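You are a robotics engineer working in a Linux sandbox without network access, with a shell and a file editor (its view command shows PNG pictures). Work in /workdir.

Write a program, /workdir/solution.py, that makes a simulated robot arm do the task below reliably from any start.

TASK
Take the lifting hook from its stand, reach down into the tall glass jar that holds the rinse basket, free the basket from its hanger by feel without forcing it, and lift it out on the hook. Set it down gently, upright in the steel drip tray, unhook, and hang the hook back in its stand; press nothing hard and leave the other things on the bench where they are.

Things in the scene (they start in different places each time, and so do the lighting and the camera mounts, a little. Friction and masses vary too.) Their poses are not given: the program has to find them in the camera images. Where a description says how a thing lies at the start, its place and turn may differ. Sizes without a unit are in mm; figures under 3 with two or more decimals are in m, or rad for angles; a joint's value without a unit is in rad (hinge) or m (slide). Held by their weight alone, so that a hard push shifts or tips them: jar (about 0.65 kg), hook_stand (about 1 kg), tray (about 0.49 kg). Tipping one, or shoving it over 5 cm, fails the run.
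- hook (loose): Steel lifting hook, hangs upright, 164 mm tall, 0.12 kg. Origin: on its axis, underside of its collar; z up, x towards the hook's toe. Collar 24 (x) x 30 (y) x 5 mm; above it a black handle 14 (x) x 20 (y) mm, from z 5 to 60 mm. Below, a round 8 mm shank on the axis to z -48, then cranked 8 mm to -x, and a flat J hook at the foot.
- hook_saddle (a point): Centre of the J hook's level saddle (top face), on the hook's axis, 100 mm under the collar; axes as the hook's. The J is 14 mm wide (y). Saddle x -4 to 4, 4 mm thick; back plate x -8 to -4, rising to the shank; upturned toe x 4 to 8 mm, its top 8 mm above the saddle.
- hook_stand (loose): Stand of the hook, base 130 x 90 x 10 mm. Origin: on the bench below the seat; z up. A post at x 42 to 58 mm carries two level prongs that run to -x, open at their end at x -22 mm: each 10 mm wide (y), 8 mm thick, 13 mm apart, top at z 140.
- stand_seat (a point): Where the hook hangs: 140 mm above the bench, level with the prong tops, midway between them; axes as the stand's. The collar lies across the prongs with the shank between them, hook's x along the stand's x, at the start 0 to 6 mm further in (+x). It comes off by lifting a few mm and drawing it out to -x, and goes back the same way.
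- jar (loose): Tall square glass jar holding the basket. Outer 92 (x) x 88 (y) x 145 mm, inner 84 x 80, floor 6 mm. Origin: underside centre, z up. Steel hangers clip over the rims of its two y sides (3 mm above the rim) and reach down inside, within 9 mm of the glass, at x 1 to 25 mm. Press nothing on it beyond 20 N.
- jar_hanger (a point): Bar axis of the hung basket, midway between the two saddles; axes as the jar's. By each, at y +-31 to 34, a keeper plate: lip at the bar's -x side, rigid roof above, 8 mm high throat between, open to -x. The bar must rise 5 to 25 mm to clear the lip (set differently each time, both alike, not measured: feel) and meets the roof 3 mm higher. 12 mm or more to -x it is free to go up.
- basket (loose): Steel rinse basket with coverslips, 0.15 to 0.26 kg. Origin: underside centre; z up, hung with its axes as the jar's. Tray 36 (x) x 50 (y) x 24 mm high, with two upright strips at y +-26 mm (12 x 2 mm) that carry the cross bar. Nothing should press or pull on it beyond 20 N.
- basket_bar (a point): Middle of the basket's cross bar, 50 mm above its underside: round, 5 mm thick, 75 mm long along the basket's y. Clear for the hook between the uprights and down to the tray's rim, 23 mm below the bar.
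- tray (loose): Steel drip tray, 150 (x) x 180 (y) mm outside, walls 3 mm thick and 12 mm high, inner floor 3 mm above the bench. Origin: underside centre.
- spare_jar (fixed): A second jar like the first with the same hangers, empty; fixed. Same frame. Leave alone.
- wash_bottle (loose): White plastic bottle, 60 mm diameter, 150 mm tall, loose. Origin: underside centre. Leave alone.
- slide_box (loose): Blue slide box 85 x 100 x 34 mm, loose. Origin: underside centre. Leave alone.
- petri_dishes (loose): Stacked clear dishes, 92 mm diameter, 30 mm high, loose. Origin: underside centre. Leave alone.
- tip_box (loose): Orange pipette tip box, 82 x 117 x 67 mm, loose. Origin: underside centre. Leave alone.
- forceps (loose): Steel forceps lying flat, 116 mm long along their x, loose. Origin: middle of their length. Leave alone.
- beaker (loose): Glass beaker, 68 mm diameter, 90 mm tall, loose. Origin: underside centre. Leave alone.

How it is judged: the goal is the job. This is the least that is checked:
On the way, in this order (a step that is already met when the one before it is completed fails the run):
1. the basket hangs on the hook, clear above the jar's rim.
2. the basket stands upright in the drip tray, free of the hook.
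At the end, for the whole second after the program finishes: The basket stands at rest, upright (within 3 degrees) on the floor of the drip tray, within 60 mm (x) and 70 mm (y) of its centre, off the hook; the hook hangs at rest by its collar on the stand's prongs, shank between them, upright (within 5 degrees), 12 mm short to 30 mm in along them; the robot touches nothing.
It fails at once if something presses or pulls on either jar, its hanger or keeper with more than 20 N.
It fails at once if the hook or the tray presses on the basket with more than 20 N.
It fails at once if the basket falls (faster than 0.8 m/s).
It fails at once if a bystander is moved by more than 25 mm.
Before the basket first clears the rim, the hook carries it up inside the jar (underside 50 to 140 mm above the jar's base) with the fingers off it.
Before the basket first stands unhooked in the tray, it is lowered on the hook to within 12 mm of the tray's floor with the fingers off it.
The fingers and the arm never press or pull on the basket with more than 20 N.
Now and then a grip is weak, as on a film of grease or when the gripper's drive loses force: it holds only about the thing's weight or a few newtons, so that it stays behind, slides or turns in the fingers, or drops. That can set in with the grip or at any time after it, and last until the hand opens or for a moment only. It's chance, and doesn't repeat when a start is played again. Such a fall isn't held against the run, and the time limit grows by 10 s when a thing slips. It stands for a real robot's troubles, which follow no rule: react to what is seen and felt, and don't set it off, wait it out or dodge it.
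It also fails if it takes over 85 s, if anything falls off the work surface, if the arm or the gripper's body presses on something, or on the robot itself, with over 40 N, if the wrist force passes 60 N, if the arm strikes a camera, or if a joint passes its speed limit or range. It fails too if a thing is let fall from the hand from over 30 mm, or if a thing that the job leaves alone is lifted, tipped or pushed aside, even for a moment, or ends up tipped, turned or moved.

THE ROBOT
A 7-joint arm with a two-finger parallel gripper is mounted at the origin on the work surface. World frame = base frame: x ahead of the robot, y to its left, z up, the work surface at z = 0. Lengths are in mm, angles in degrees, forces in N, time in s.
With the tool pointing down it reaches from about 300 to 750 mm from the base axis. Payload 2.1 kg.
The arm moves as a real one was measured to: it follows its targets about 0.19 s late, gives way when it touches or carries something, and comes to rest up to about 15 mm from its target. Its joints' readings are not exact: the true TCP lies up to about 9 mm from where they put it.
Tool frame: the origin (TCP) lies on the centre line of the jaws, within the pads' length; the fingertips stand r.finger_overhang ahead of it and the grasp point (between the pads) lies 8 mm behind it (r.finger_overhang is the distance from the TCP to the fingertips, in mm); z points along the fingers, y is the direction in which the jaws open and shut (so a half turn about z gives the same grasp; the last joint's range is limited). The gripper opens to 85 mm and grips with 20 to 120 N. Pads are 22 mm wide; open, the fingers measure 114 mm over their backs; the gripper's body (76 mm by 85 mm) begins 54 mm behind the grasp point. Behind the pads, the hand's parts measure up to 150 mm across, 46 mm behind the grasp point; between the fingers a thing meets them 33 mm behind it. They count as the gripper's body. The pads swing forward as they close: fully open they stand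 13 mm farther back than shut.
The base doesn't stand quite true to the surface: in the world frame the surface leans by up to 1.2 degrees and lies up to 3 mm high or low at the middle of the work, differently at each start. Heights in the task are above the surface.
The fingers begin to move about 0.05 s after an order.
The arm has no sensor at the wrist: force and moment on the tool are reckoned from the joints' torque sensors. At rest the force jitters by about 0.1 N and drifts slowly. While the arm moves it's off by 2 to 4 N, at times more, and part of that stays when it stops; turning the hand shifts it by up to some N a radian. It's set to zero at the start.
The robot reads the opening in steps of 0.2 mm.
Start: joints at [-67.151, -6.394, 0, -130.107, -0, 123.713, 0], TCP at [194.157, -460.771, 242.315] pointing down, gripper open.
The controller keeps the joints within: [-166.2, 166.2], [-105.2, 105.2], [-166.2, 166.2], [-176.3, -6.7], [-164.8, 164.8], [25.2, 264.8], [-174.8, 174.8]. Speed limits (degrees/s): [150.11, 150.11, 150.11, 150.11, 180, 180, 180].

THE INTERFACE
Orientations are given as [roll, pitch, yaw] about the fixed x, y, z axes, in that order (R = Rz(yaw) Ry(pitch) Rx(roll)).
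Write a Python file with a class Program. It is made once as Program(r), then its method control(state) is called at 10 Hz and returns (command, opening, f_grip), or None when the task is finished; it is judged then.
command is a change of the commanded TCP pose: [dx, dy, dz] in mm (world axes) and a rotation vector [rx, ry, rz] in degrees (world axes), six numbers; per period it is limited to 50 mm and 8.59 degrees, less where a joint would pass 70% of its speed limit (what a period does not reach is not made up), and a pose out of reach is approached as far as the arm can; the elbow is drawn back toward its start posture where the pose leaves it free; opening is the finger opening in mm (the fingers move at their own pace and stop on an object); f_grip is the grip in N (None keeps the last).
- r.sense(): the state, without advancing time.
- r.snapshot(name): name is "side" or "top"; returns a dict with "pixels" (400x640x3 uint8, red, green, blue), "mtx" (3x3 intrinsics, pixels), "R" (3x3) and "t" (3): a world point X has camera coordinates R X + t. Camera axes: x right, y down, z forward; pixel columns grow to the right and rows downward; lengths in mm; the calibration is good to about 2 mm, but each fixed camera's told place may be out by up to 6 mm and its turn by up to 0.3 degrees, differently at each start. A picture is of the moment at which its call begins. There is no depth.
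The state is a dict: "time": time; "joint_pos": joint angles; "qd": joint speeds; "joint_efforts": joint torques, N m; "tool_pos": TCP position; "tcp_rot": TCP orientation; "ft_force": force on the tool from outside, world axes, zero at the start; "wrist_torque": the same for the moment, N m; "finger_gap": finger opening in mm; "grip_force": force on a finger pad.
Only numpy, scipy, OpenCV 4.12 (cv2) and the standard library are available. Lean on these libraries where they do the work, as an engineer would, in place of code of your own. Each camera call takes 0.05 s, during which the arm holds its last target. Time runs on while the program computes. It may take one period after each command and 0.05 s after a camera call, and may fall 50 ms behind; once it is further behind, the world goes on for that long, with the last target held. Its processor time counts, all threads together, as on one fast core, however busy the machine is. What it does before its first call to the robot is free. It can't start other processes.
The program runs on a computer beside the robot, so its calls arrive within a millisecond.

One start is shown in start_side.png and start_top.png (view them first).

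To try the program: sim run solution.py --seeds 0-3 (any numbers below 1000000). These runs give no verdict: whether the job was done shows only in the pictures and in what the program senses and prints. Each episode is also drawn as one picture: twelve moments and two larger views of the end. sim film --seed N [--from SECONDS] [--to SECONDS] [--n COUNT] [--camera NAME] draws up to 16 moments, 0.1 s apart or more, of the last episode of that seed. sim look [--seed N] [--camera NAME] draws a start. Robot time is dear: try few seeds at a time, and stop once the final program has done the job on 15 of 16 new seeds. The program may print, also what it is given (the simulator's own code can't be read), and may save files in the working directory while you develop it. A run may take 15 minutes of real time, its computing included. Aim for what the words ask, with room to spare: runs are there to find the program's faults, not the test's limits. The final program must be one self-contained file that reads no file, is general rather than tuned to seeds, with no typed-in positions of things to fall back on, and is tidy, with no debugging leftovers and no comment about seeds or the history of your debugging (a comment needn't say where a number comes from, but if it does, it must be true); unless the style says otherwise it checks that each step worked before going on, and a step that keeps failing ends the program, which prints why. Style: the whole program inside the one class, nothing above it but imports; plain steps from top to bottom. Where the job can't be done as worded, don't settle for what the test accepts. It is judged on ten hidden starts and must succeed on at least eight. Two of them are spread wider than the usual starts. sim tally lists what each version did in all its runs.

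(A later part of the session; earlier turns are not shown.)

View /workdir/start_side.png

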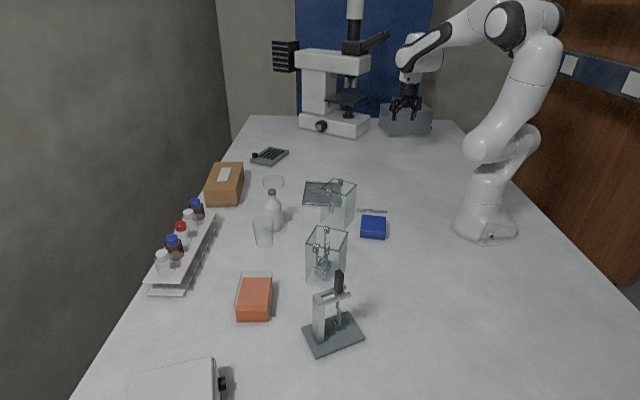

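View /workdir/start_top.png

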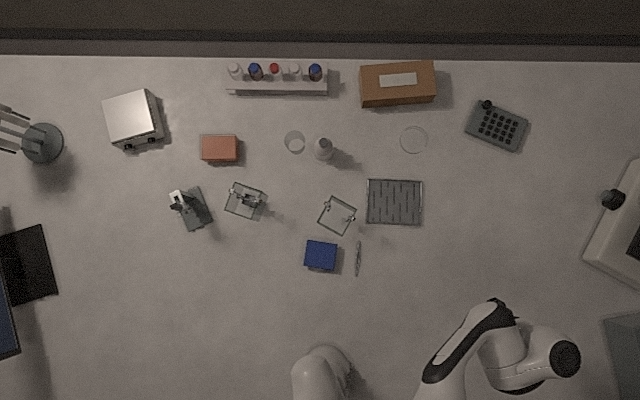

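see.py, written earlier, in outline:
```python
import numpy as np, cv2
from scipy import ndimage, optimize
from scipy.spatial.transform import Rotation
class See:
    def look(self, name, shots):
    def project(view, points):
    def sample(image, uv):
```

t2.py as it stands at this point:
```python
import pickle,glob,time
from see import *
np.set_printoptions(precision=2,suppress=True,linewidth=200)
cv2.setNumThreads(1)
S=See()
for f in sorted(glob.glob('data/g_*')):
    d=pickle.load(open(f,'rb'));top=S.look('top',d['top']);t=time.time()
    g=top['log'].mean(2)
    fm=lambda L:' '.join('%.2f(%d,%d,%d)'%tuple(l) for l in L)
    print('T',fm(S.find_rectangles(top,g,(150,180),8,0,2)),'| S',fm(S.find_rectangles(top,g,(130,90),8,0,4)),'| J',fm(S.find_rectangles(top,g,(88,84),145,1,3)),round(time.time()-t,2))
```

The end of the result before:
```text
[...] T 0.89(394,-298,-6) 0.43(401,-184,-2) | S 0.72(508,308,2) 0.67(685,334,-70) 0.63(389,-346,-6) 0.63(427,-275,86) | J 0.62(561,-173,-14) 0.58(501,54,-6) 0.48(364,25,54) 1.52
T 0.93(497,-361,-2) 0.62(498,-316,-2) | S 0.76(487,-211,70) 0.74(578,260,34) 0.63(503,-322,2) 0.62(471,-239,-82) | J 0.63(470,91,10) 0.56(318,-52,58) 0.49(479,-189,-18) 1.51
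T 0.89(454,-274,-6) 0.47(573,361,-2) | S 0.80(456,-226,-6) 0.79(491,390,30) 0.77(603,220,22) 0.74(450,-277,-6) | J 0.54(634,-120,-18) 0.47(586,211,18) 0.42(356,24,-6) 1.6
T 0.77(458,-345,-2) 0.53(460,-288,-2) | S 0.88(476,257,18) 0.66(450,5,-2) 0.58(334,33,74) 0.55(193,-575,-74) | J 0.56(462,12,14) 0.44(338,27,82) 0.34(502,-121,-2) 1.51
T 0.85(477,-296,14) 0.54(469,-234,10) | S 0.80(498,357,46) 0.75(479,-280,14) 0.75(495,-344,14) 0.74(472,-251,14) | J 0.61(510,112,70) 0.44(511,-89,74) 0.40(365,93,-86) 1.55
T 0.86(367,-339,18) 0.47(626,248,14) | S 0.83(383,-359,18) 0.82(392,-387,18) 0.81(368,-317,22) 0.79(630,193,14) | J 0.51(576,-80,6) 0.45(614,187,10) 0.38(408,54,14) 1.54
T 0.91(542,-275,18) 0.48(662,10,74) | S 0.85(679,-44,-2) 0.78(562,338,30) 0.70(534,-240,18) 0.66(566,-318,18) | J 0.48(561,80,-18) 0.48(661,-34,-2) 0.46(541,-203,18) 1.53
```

```bash
cd /workdir; cat > t3.py <<'E'
import pickle,glob,time
from see import *
S=See();rows=[]
for f in [sorted(glob.glob('data/g_*'))[i] for i in (14,20,21,23)]:
    d=pickle.load(open(f,'rb'));top=S.look('top',d['top']);L=top['log'][110:290,200:440]
    gr=L[...,1]-(L[...,0]+L[...,2])/2; gr=gr-cv2.blur(gr,(15,15))
    g=L.mean(2); bh=cv2.morphologyEx(g,cv2.MORPH_BLACKHAT,np.ones((3,3)))
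    rows.append(np.hstack([top['rgb'][110:290,200:440,::-1]*1.4,np.dstack([128+gr*1200]*3),np.dstack([bh*600]*3)]))
cv2.imwrite('pp.png',cv2.resize(np.vstack(rows).clip(0,255).astype(np.uint8),None,fx=2.5,fy=2.5,interpolation=cv2.INTER_CUBIC))
E
python3 t3.py
```

View /workdir/pp.png

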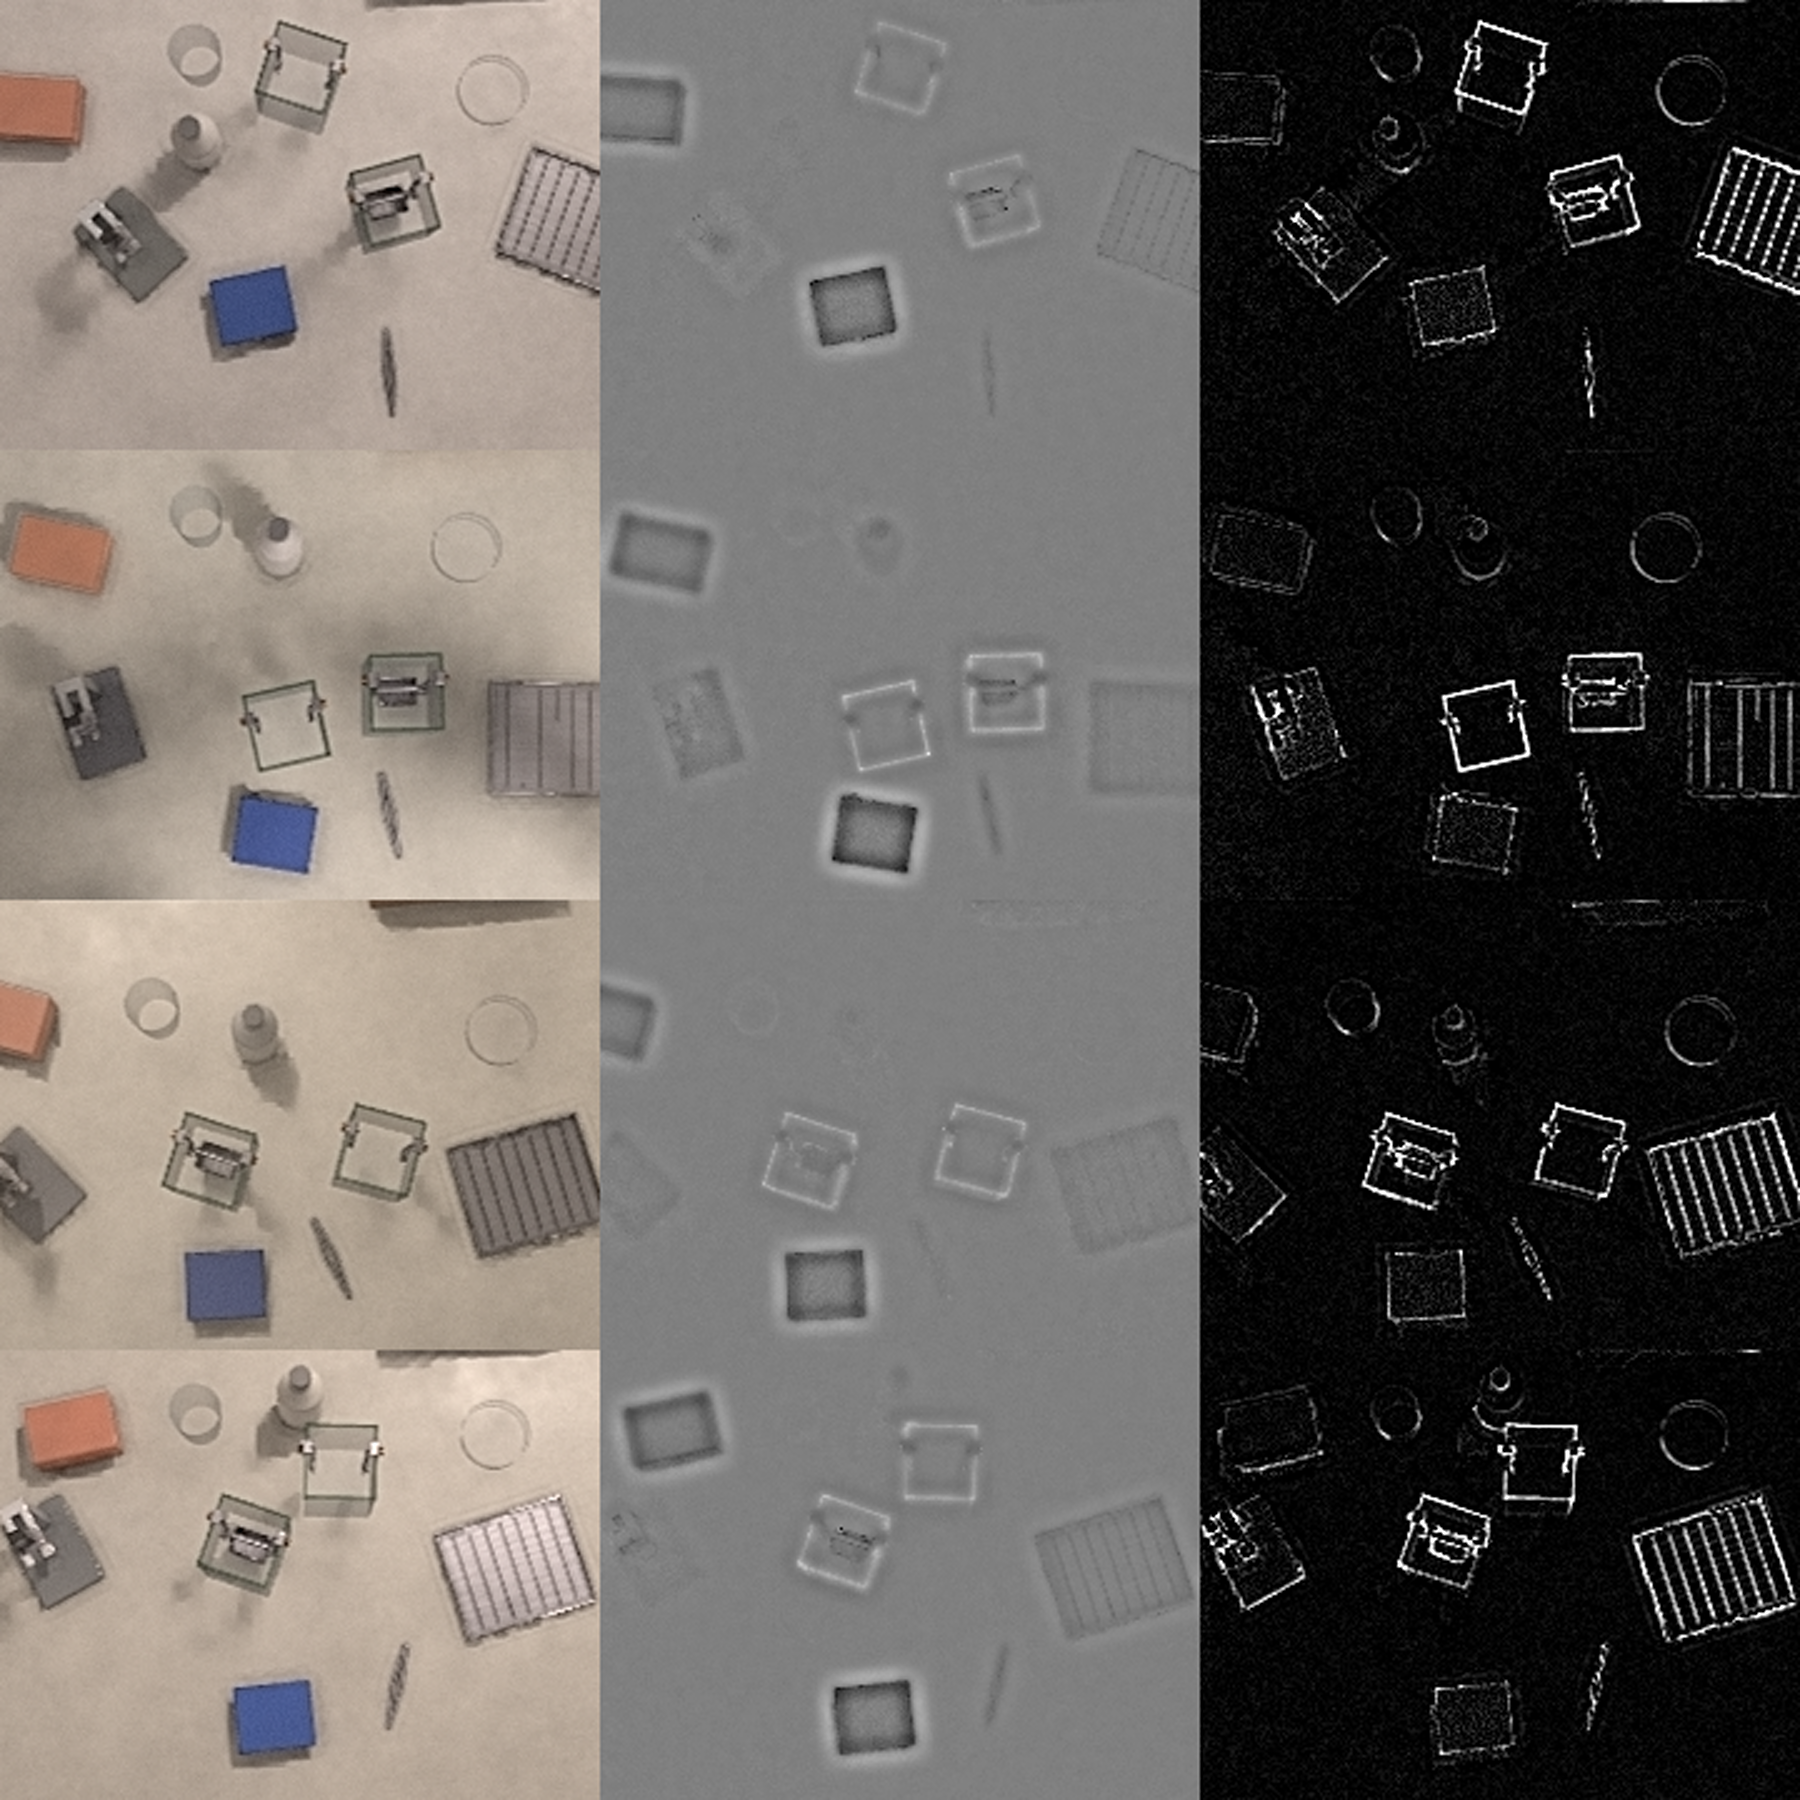

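```bash
cd /workdir; cat > see.py <<'E'
import numpy as np, cv2
from scipy import ndimage, optimize
from scipy.spatial.transform import Rotation
class See:
    def look(self, name, shots):
        view = dict(shots[0])
        view['rgb'] = np.mean([s['pixels'] for s in shots], axis=0, dtype=np.float32)
        view['log'] = np.log(view['rgb'] + 10)
        view['grey'] = view['log'].mean(axis=2)
        view['eye'] = -view['R'].T @ view['t']
        return view
    @staticmethod
    def turn(yaw):
        return Rotation.from_euler('z', yaw, degrees=True)
    @staticmethod
    def project(view, points):
        h = (np.asarray(points) @ view['R'].T + view['t']) @ view['mtx'].T
        return h[..., :2] / h[..., 2:]
    @staticmethod
    def sample(image, uv):
        return ndimage.map_coordinates(image, [uv[..., 1], uv[..., 0]], order=1, mode='nearest')
    def place(self, pose, points, z=0):
        c,s=np.cos(np.radians(pose[2])),np.sin(np.radians(pose[2]))
        return np.asarray(points,float)@[[c,s,0],[-s,c,0],[0,0,1]]+[pose[0],pose[1],z]
    def outline(self,size,z,n=24):
        a=np.linspace(-.45,.45,n)[:,None]; ex,ey=np.diag([*size,0])[:2]
        pts=np.array([ex/2+a*ey,-ex/2+a*ey,ey/2+a*ex,-ey/2+a*ex])+[0,0,z]
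        return pts,np.array([[1,0,0],[-1,0,0],[0,1,0],[0,-1,0.]])[:,None]
    def find_rectangles(self, view, image, size, height, line, count):
        cell=4.0; n=330
        best=[]
        for yaw in range(-90,90,5):
            R=self.turn(yaw).as_matrix()
            plane=np.c_[R[:,1]*cell,R[:,0]*cell,np.array([450,0,height])-(R[:,0]+R[:,1])*cell*n/2]
            H=view['mtx']@(view['R']@plane+np.c_[np.zeros((3,2)),view['t']])
            flat=cv2.warpPerspective(image,H,(n,n),flags=cv2.INTER_LINEAR|cv2.WARP_INVERSE_MAP,borderMode=cv2.BORDER_REPLICATE)
            sides=[]
            for axis in (0,1):
                edge=flat if line else np.minimum(np.abs(cv2.Sobel(flat,-1,axis,1-axis))/.7,1)
                k=int(size[1-axis]/cell)//2*2+1
                edge=cv2.blur(edge,(1,k) if axis else (k,1))
                sides+=[np.roll(edge,s*round(size[axis]/2/cell),axis) for s in (-1,1)]
            score=(sum(sides)+2*np.minimum.reduce(sides))/6
            i,j=np.nonzero((score==cv2.dilate(score,np.ones((7,7))))&(score>.25))
            p=np.c_[j,i,np.ones(len(i))]@plane.T
            ok=(np.hypot(p[:,0],p[:,1])>260)&(np.hypot(p[:,0],p[:,1])<800)&(p[:,0]>100)
            best+= [(s,x,y,yaw) for s,(x,y,_) in zip(score[i,j][ok],p[ok])]
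        out=[]
        for b in sorted(best,reverse=True):
            if all(np.hypot(b[1]-o[1],b[2]-o[2])>max(size)*.6 for o in out): out.append(b)
            if len(out)==count: break
        return out
    @staticmethod
    def climb(score,start,steps):
        start=np.array(start,float)
        res=optimize.minimize(lambda p:-score(p),start,method='Nelder-Mead',options=dict(initial_simplex=np.vstack([start,start+np.diag(steps)]),xatol=.05,fatol=1))
        return res.x,-res.fun
    def jars(self,top):
        L=top['log']; k=np.ones((5,5))
        green=cv2.morphologyEx(cv2.GaussianBlur(L[...,1]-(L[...,0]+L[...,2])/2,(0,0),.6),cv2.MORPH_TOPHAT,k)
        dark=cv2.morphologyEx(top['grey'],cv2.MORPH_BLACKHAT,k)
        rim=np.sqrt(green*dark)
        self.green=green
        c=self.find_rectangles(top,cv2.GaussianBlur(np.minimum(rim/.07,1),(0,0),.7),(88,84),145,1,3)
        smooth=cv2.GaussianBlur(rim,(0,0),.7); pts,_=self.outline((88,84),145); out=[]
        for s,*pose in c[:2]:
            pose,_=self.climb(lambda p:self.sample(smooth,self.project(top,self.place(p,pts))).mean(),pose,(2,2,2))
            clips=np.array([(x,y,145) for x in (12,15,18,21) for y in (-42,42)])
            gap=[self.sample(green,self.project(top,self.place(pose+[0,0,a],clips))).mean() for a in (0,90,180,-90)]
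            pose[2]=(pose[2]+90*np.argmin(gap)+180)%360-180
            inside=np.array([(x,y,75) for x in range(-4,26,3) for y in range(-16,17,4)])
            fill=self.sample(dark,self.project(top,self.place(pose,inside))).mean()
            out.append((fill,pose,np.sort(gap)[:2]*100))
        return c,sorted(out,key=lambda o:-o[0])
E
cat > t2.py <<'E'
import pickle,glob,time
from see import *
np.set_printoptions(precision=1,suppress=True,linewidth=200)
cv2.setNumThreads(1)
S=See();acc=[[],[],[],[]]
def flat(v,pose,z):
    X,Y=np.meshgrid(np.arange(90,-90,-.4),np.arange(90,-90,-.4),indexing='ij');uv=S.project(v,S.place(pose,np.dstack([X,Y,X*0+z])))
    return np.dstack([S.sample(v['rgb'][...,k],uv) for k in (2,1,0)])
for f in sorted(glob.glob('data/g_*')):
    d=pickle.load(open(f,'rb'));top=S.look('top',d['top']);t=time.time()
    c,o=S.jars(top)
    print(['%.2f'%x[0] for x in c],[('%.3f'%a,b,g) for a,b,g in o],round(time.time()-t,2))
    acc[0].append(flat(top,o[0][1],145));acc[1].append(flat(top,o[1][1],145));acc[2].append(flat(top,o[0][1],80));acc[3].append(flat(top,o[0][1],55))
im=np.hstack([np.mean(a,0)*1.6 for a in acc]).clip(0,255).astype(np.uint8)
for x in range(-40,41,10): cv2.line(im,(0,int((90-x)/.4)),(1800,int((90-x)/.4)),(0,0,255) if x==0 else (255,200,0),1) if 0 else [cv2.line(im,(k*450,int((90-x)/.4)),(k*450+70,int((90-x)/.4)),(0,0,255) if x==0 else (255,0,0),1) for k in range(4)]
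cv2.imwrite('pp.png',im)
E
python3 t2.py
```

View /workdir/pp.png

```text
['0.60', '0.52'] [('0.370', array([ 658.5, -106.2,   20.6]), array([0.1, 1.4], dtype=float32)), ('0.017', array([663. , 122.7, -23.2]), array([0.1, 1.5], dtype=float32))] 0.23
['0.55', '0.53'] [('0.352', array([491.7,  95.6, -22.3]), array([0. , 1.7], dtype=float32)), ('0.016', array([513.1, -56.9,   1.9]), array([0., 1.], dtype=float32))] 0.19
['0.48', '0.41'] [('0.398', array([551.2,  46.4, -18.5]), array([0. , 0.6], dtype=float32)), ('0.015', array([585.9, -92.5, -15.7]), array([0.1, 0.5], dtype=float32))] 0.16
['0.46', '0.45'] [('0.400', array([613.4, -53.8,   3.7]), array([0. , 0.9], dtype=float32)), ('0.017', array([579.4, 224.1,   7.6]), array([0. , 0.8], dtype=float32))] 0.2
['0.62', '0.56'] [('0.341', array([567.5, 208.9, -19.9]), array([0.1, 2.3], dtype=float32)), ('0.020', array([ 618.2, -176.1,  -20.3]), array([0.1, 1.5], dtype=float32))] 0.17
['0.48', '0.44'] [('0.310', array([593.6, -70.9, -10.5]), array([0. , 0.9], dtype=float32)), ('0.017', array([676.3,  79.8, -33.8]), array([0. , 1.1], dtype=float32))] 0.18
['0.42', '0.35'] [('0.235', array([567.6, 130.7,  -5.2]), array([0. , 0.7], dtype=float32)), ('0.016', array([717. , -34.4,   0.7]), array([0. , 0.8], dtype=float32))] 0.16
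['0.53', '0.47'] [('0.446', array([683.5, -61. , -12.4]), array([0.1, 0.9], dtype=float32)), ('0.015', array([625.1, 200.6,   2.6]), array([0.1, 0.9], dtype=float32))] 0.15
['0.59', '0.58'] [('0.185', array([487. , 107.7,  13.1]), array([0. , 1.5], dtype=float32)), ('0.015', array([560. , -20.7,   6.6]), array([0. , 1.4], dtype=float32))] 0.15
['0.56', '0.56'] [('0.469', array([531.4,  -5.2,  12.1]), array([0. , 1.1], dtype=float32)), ('0.013', array([647.3, 144.5,  25.9]), array([0.1, 1.1], dtype=float32))] 0.16
['0.48', '0.42'] [('0.357', array([637.5, 100.5, -16.5]), array([0. , 0.8], dtype=float32)), ('0.022', array([ 677.6, -150.1,   30.6]), array([0., 1.], dtype=float32))] 0.15
['0.65', '0.56'] [('0.307', array([471.4,  21. , -21.5]), array([0.3, 1.7], dtype=float32)), ('0.011', array([ 479.8, -178.4,  -24.9]), array([0. , 1.3], dtype=float32))] 0.13
['0.62', '0.62', '0.27'] [('0.292', array([ 669.1, -118.8,  -15.3]), array([0.1, 1.5], dtype=float32)), ('0.020', array([470.9, 147.8,  -5.1]), array([0.2, 1.8], dtype=float32))] 0.1
['0.61', '0.49'] [('0.156', array([441.9, -90.6, -10.9]), array([0.2, 1.1], dtype=float32)), ('0.018', array([685.8,  80.3, -39.4]), array([0.4, 0.9], dtype=float32))] 0.18
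['0.52', '0.49'] [('0.607', array([ 548. , -103. ,   16.6]), array([0. , 0.9], dtype=float32)), ('0.014', array([707.7,  12.8, -16.8]), array([0. , 0.7], dtype=float32))] 0.16
['0.44', '0.43'] [('0.266', array([524. ,  99.2, -21.4]), array([0.1, 0.9], dtype=float32)), ('0.017', array([ 518.6, -148.7,  -22.5]), array([0.1, 0.7], dtype=float32))] 0.19
['0.65', '0.56', '0.28'] [('0.401', array([ 505. , -213.8,   -7.2]), array([0.2, 1.5], dtype=float32)), ('0.020', array([577.6, 153.2,  19. ]), array([0.3, 1.9], dtype=float32))] 0.17
['0.49', '0.44'] [('0.188', array([501.3,  54.7,  -5.9]), array([0.1, 0.9], dtype=float32)), ('0.017', array([ 561.6, -172.5,  -14.6]), array([0. , 0.8], dtype=float32))] 0.19
['0.61', '0.59'] [('0.203', array([ 478.9, -187.7,  -20.2]), array([0.8, 1.3], dtype=float32)), ('0.018', array([469.9,  92.1,  10. ]), array([0.7, 0.9], dtype=float32))] 0.12
['0.58', '0.52'] [('0.389', array([ 634.7, -119.4,  -19.4]), array([0.1, 1.4], dtype=float32)), ('0.016', array([585.1, 212.3,  19.7]), array([0.2, 0.9], dtype=float32))] 0.16
['0.59', '0.47', '0.26'] [('0.271', array([ 504. , -131. ,    0.3]), array([0. , 1.4], dtype=float32)), ('0.015', array([463.5,  13.5,  12.5]), array([0. , 1.5], dtype=float32))] 0.25
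['0.55', '0.54'] [('0.402', array([514.9, 111.4, -18.6]), array([0. , 1.4], dtype=float32)), ('0.018', array([523.7, -92.3, -16.2]), array([0. , 1.2], dtype=float32))] 0.2
['0.48', '0.48'] [('0.438', array([576.4, -79. ,   6.7]), array([0. , 1.2], dtype=float32)), ('0.011', array([613.5, 188.2,  11.7]), array([0., 1.], dtype=float32))] 0.21
['0.53', '0.51'] [('0.456', array([560.5,  79.8, -17.8]), array([0. , 1.5], dtype=float32)), ('0.014', array([661.9, -35.2,  -0.1]), array([0., 1.], dtype=float32))] 0.2
```

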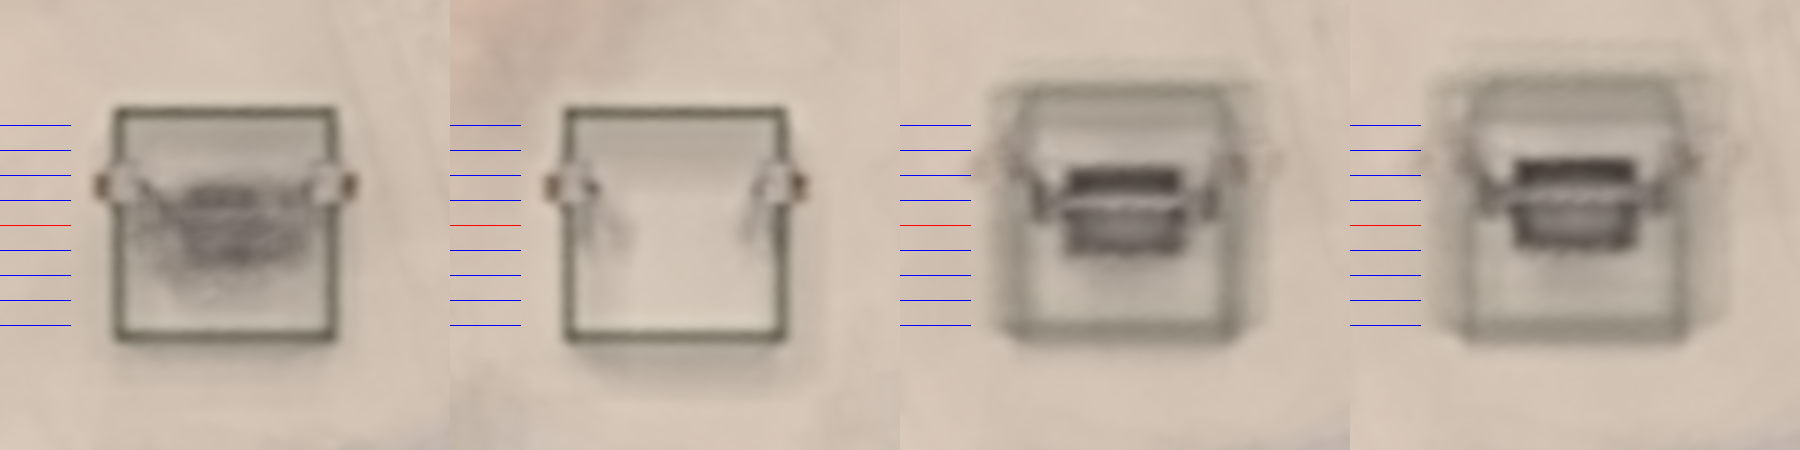

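```bash
cd /workdir; cat >> see.py <<'E'
    def edge_strength(self,view,points,normals,shift=(0,0)):
        """Brightness step across each model edge point, outside minus inside."""
        uv=self.project(view,points); n=self.project(view,points+normals)-uv
        n=n/np.linalg.norm(n,axis=-1,keepdims=True)
        return self.sample(view['grey'],uv+shift+n)-self.sample(view['grey'],uv+shift-n)
    def bases(self,top,others):
        c=self.find_rectangles(top,top['grey'],(130,90),10,0,8); out=[]
        pts,nrm=self.outline((130,90),10)
        for s,*pose in c:
            if any(np.hypot(*(np.array(pose[:2])-o[:2]))<70 for o in others): continue
            u,v=self.project(top,self.place(pose,[0,0,10])).astype(int)
            rgb=top['rgb'][v-6:v+7,u-6:u+7].mean((0,1))
            if np.ptp(rgb)>.35*rgb.max(): continue
            pose,sc=self.climb(lambda p:np.tanh(np.abs(self.edge_strength(top,self.place(p,pts),self.place((0,0,p[2]),nrm)))/.4).mean(),pose,(2,2,2))
            out.append((s,pose))
        return out
E
cat > t2.py <<'E'
import pickle,glob,time
from see import *
np.set_printoptions(precision=1,suppress=True,linewidth=200)
cv2.setNumThreads(1)
S=See();acc=[[],[],[],[]];crops=[]
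def flat(v,pose,z):
    X,Y=np.meshgrid(np.arange(90,-90,-.4),np.arange(90,-90,-.4),indexing='ij');uv=S.project(v,S.place(pose,np.dstack([X,Y,X*0+z])))
    return np.dstack([S.sample(v['rgb'][...,k],uv) for k in (2,1,0)])
for f in sorted(glob.glob('data/g_*')):
    d=pickle.load(open(f,'rb'));top=S.look('top',d['top']);side=S.look('top',d['side']);t=time.time()
    c,o=S.jars(top); tray=S.find_rectangles(top,top['grey'],(150,180),8,0,1)[0]
    b=S.bases(top,[o[0][1],o[1][1],np.array(tray[1:])])
    print([('%.2f'%s,p) for s,p in b],round(time.time()-t,2))
    for k,(v,z) in enumerate(((top,10),(top,140),(top,200),(side,140))): acc[k].append(flat(v,b[0][1],z))
    cr=[]
    for v in (top,side):
        u,w=S.project(v,S.place(b[0][1],[0,0,170])).astype(int); cr.append(v['rgb'][w-22:w+22,u-18:u+18,::-1]*(1.5 if v is top else 1.2))
    crops.append(np.hstack(cr))
im=np.hstack([np.mean(a,0)*1.6 for a in acc]).clip(0,255).astype(np.uint8)
for x in range(-70,71,10): [cv2.line(im,(k*450,int((90-x)/.4)),(k*450+120,int((90-x)/.4)),(0,0,255) if x==0 else (255,0,0),1) for k in range(4)]
cv2.imwrite('pp.png',im)
cv2.imwrite('p0.png',cv2.resize(np.vstack([np.hstack(crops[i:i+4]) for i in range(0,24,4)]).clip(0,255).astype(np.uint8),None,fx=6,fy=6,interpolation=cv2.INTER_CUBIC))
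E
python3 t2.py
```

View /workdir/pp.png

View /workdir/p0.png

```text
[('0.83', array([488.3, 384.2,  17.8])), ('0.64', array([ 139.6, -567.5,   45.5]))] 0.55
[('0.78', array([413.5, 253.8,  16.1])), ('0.72', array([ 107.2, -588.8,   22.5])), ('0.57', array([ 173.4, -542.4,  -28.5])), ('0.54', array([ 112.3, -704.5,  -69.3]))] 0.51
[('0.84', array([ 120.1, -598.8,   21.3])), ('0.81', array([483.6, 463.6,  22.3]))] 0.44
[('0.82', array([420.5, 418.7,  32.4])), ('0.74', array([ 116.5, -599. ,    9. ])), ('0.59', array([710.8, -62.1, -16. ]))] 0.72
[('0.80', array([391. , 248.3,  11.6])), ('0.63', array([ 175.3, -515.6,  -63.1]))] 0.67
[('0.85', array([421.2, 351.4,  33.6])), ('0.81', array([ 102.8, -590.7,   17.6])), ('0.60', array([ 184.9, -511.1,  -71. ]))] 0.45
[('0.74', array([568.4, 326.4,  40.2])), ('0.72', array([435. ,  60.9, -55.1])), ('0.60', array([ 165.9, -531.8,  -68.5])), ('0.47', array([ 120.8, -607. ,   46.5]))] 0.46
[('0.81', array([505.1, 302.9,  31.1])), ('0.57', array([705.5,  16.9,  19.1])), ('0.56', array([ 119.5, -576.8,    9. ]))] 0.6
[('0.79', array([429.9, 283.5,  27. ])), ('0.67', array([ 166.6, -525.4,  -59.9])), ('0.65', array([ 131.5, -619.4,   47.3])), ('0.51', array([ 112. , -732.3,  -68.8]))] 0.64
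[('0.86', array([462.9, 201.2,  16.3])), ('0.79', array([ 107.4, -599.6,   24.4])), ('0.57', array([ 190.3, -519.5,  -72. ]))] 0.57
[('0.72', array([458.2, 303.1,   9.9])), ('0.63', array([ 144.6, -548.3,  -29.3])), ('0.52', array([ 106.1, -665.3,   10.9]))] 0.51
[('0.86', array([568.1, 220.5,  39. ])), ('0.63', array([ 164.7, -592.4,   48. ])), ('0.60', array([ 101.8, -690.4,   11.1])), ('0.53', array([ 158.1, -494.6,  -35.9]))] 0.47
[('0.69', array([505.2, 345.9,  15.6])), ('0.64', array([ 111.2, -604.1,   10. ])), ('0.61', array([ 200.3, -553.2,  -72.7])), ('0.60', array([ 117.8, -468. ,  -73.1]))] 0.44
[('0.86', array([502.3, 317.4,  39.1])), ('0.56', array([ 139.8, -553.2,  -29.9])), ('0.48', array([  99.5, -454.4,  -37. ]))] 0.65
[('0.84', array([498. , 230.7,  44.5])), ('0.63', array([ 151.1, -599. ,   46.7]))] 0.36
[('0.68', array([388.2, 363.8,  26.9])), ('0.57', array([ 116.2, -586.5,   23.6]))] 0.4
[('0.83', array([559. , 433.8,  21.5])), ('0.65', array([ 178.3, -516.7,  -70.2])), ('0.56', array([ 154.2, -590.2,   47.9])), ('0.55', array([ 116.5, -684. ,   12. ]))] 0.51
[('0.79', array([506.9, 314.5,   5.2])), ('0.57', array([ 128.6, -551. ,  -25.7]))] 0.49
[('0.72', array([576.6, 258.8,  32.8])), ('0.66', array([ 188.5, -497.8,  -67.4])), ('0.62', array([ 113. , -578.3,   20.4])), ('0.59', array([ 133.1, -662.2,   11.9]))] 0.52
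[('0.80', array([491.4, 391. ,  31.7])), ('0.63', array([ 200.4, -518.9,  -65.2])), ('0.62', array([ 114.2, -566.8,   16.4])), ('0.61', array([ 113.5, -664.8,    9.5]))] 0.63
[('0.84', array([476.3, 256.7,  19.2])), ('0.62', array([ 156.4, -618.3,   42.5])), ('0.59', array([ 180.3, -540.9,  -58.3])), ('0.54', array([ 113.4, -494.1,  -25.4])), ('0.53', array([ 114.5, -716.8,   12. ]))] 0.47
[('0.79', array([496.8, 355.6,  43.9])), ('0.66', array([ 129.6, -604.1,   41.8])), ('0.63', array([ 168.3, -532. ,  -52.8]))] 0.34
[('0.77', array([492.6, 305.1,  18.6])), ('0.59', array([ 180.2, -526.7,  -67.2])), ('0.58', array([  99.6, -490.2,  -91.4])), ('0.58', array([626.7, 296.2,  11. ]))] 0.47
[('0.87', array([566.8, 340. ,  30.2])), ('0.65', array([ 111.9, -539.2,  -28.7])), ('0.63', array([ 154.4, -611.9,   49.6]))] 0.71
```

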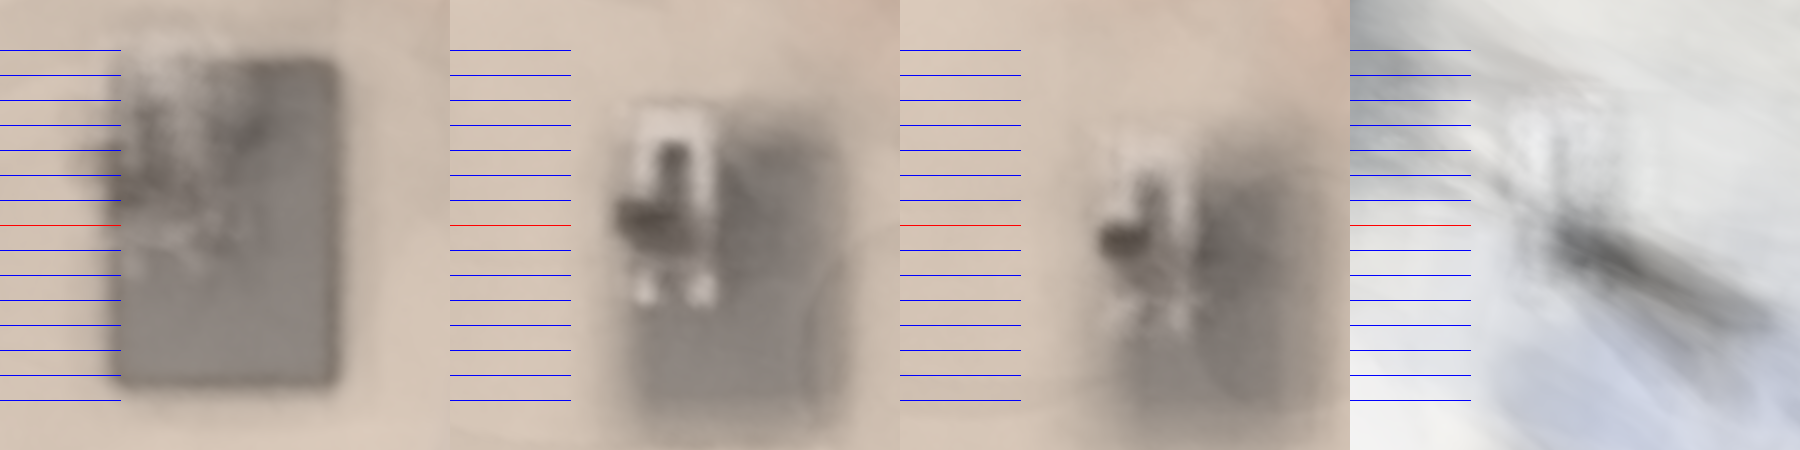

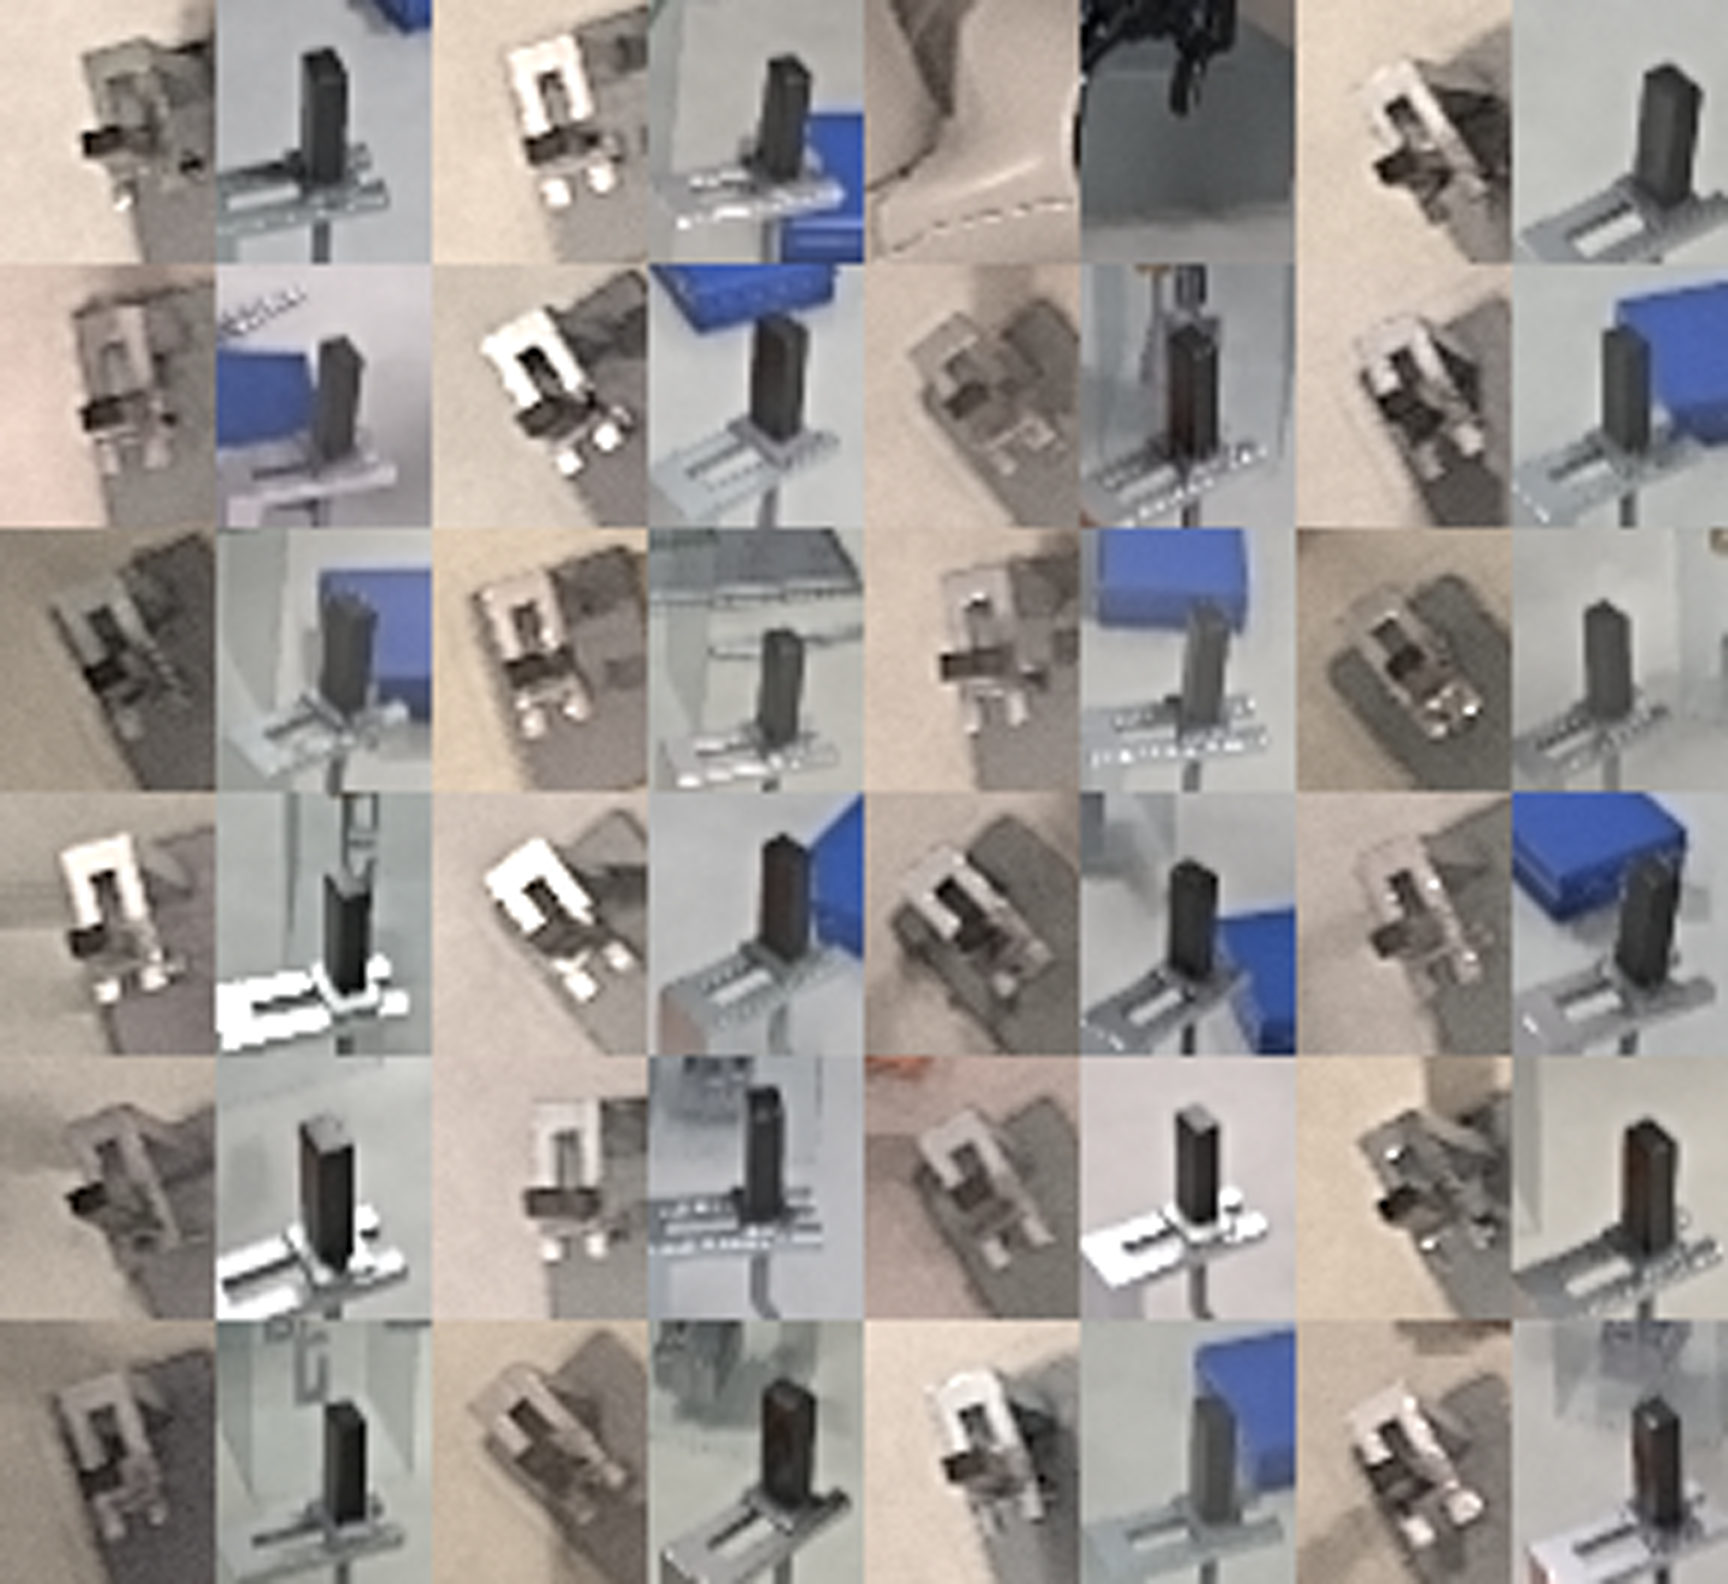

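```bash
cd /workdir; cat > t4.py <<'E'
import pickle
from see import *
S=See();P=pickle.load(open('data/cal.pkl','rb'));out=[]
for k,c in ((0,1),(1,1),(2,1),(1,2)):
    st=P[k][0];v=S.look('',[P[k][c]]);R=Rotation.from_euler('xyz',st['tcp_rot'],degrees=True)
    u,w=S.project(v,st['tool_pos']).astype(int);im=cv2.resize(v['rgb'][w-22:w+14,u-18:u+18,::-1]*1.5,None,fx=13,fy=13,interpolation=cv2.INTER_CUBIC).clip(0,255).astype(np.uint8)
    for hy,z0,z1,col in((7,-25,11,(0,0,255)),(14.5,-25,4,(0,255,0))):
        C=np.array([(x,y,z) for x in(-11,11) for y in(-hy,hy) for z in(z0,z1)])
        uv=(S.project(v,st['tool_pos']+R.apply(C))-[u-18,w-22]+.5)*13
        cv2.polylines(im,[cv2.convexHull(uv.astype(np.int32))],True,col,1)
    out.append(im); print(st['finger_gap'])
cv2.imwrite('pp.png',np.hstack(out))
E
python3 t4.py
```

View /workdir/pp.png

```text
0.0
0.0
0.0
0.0
```

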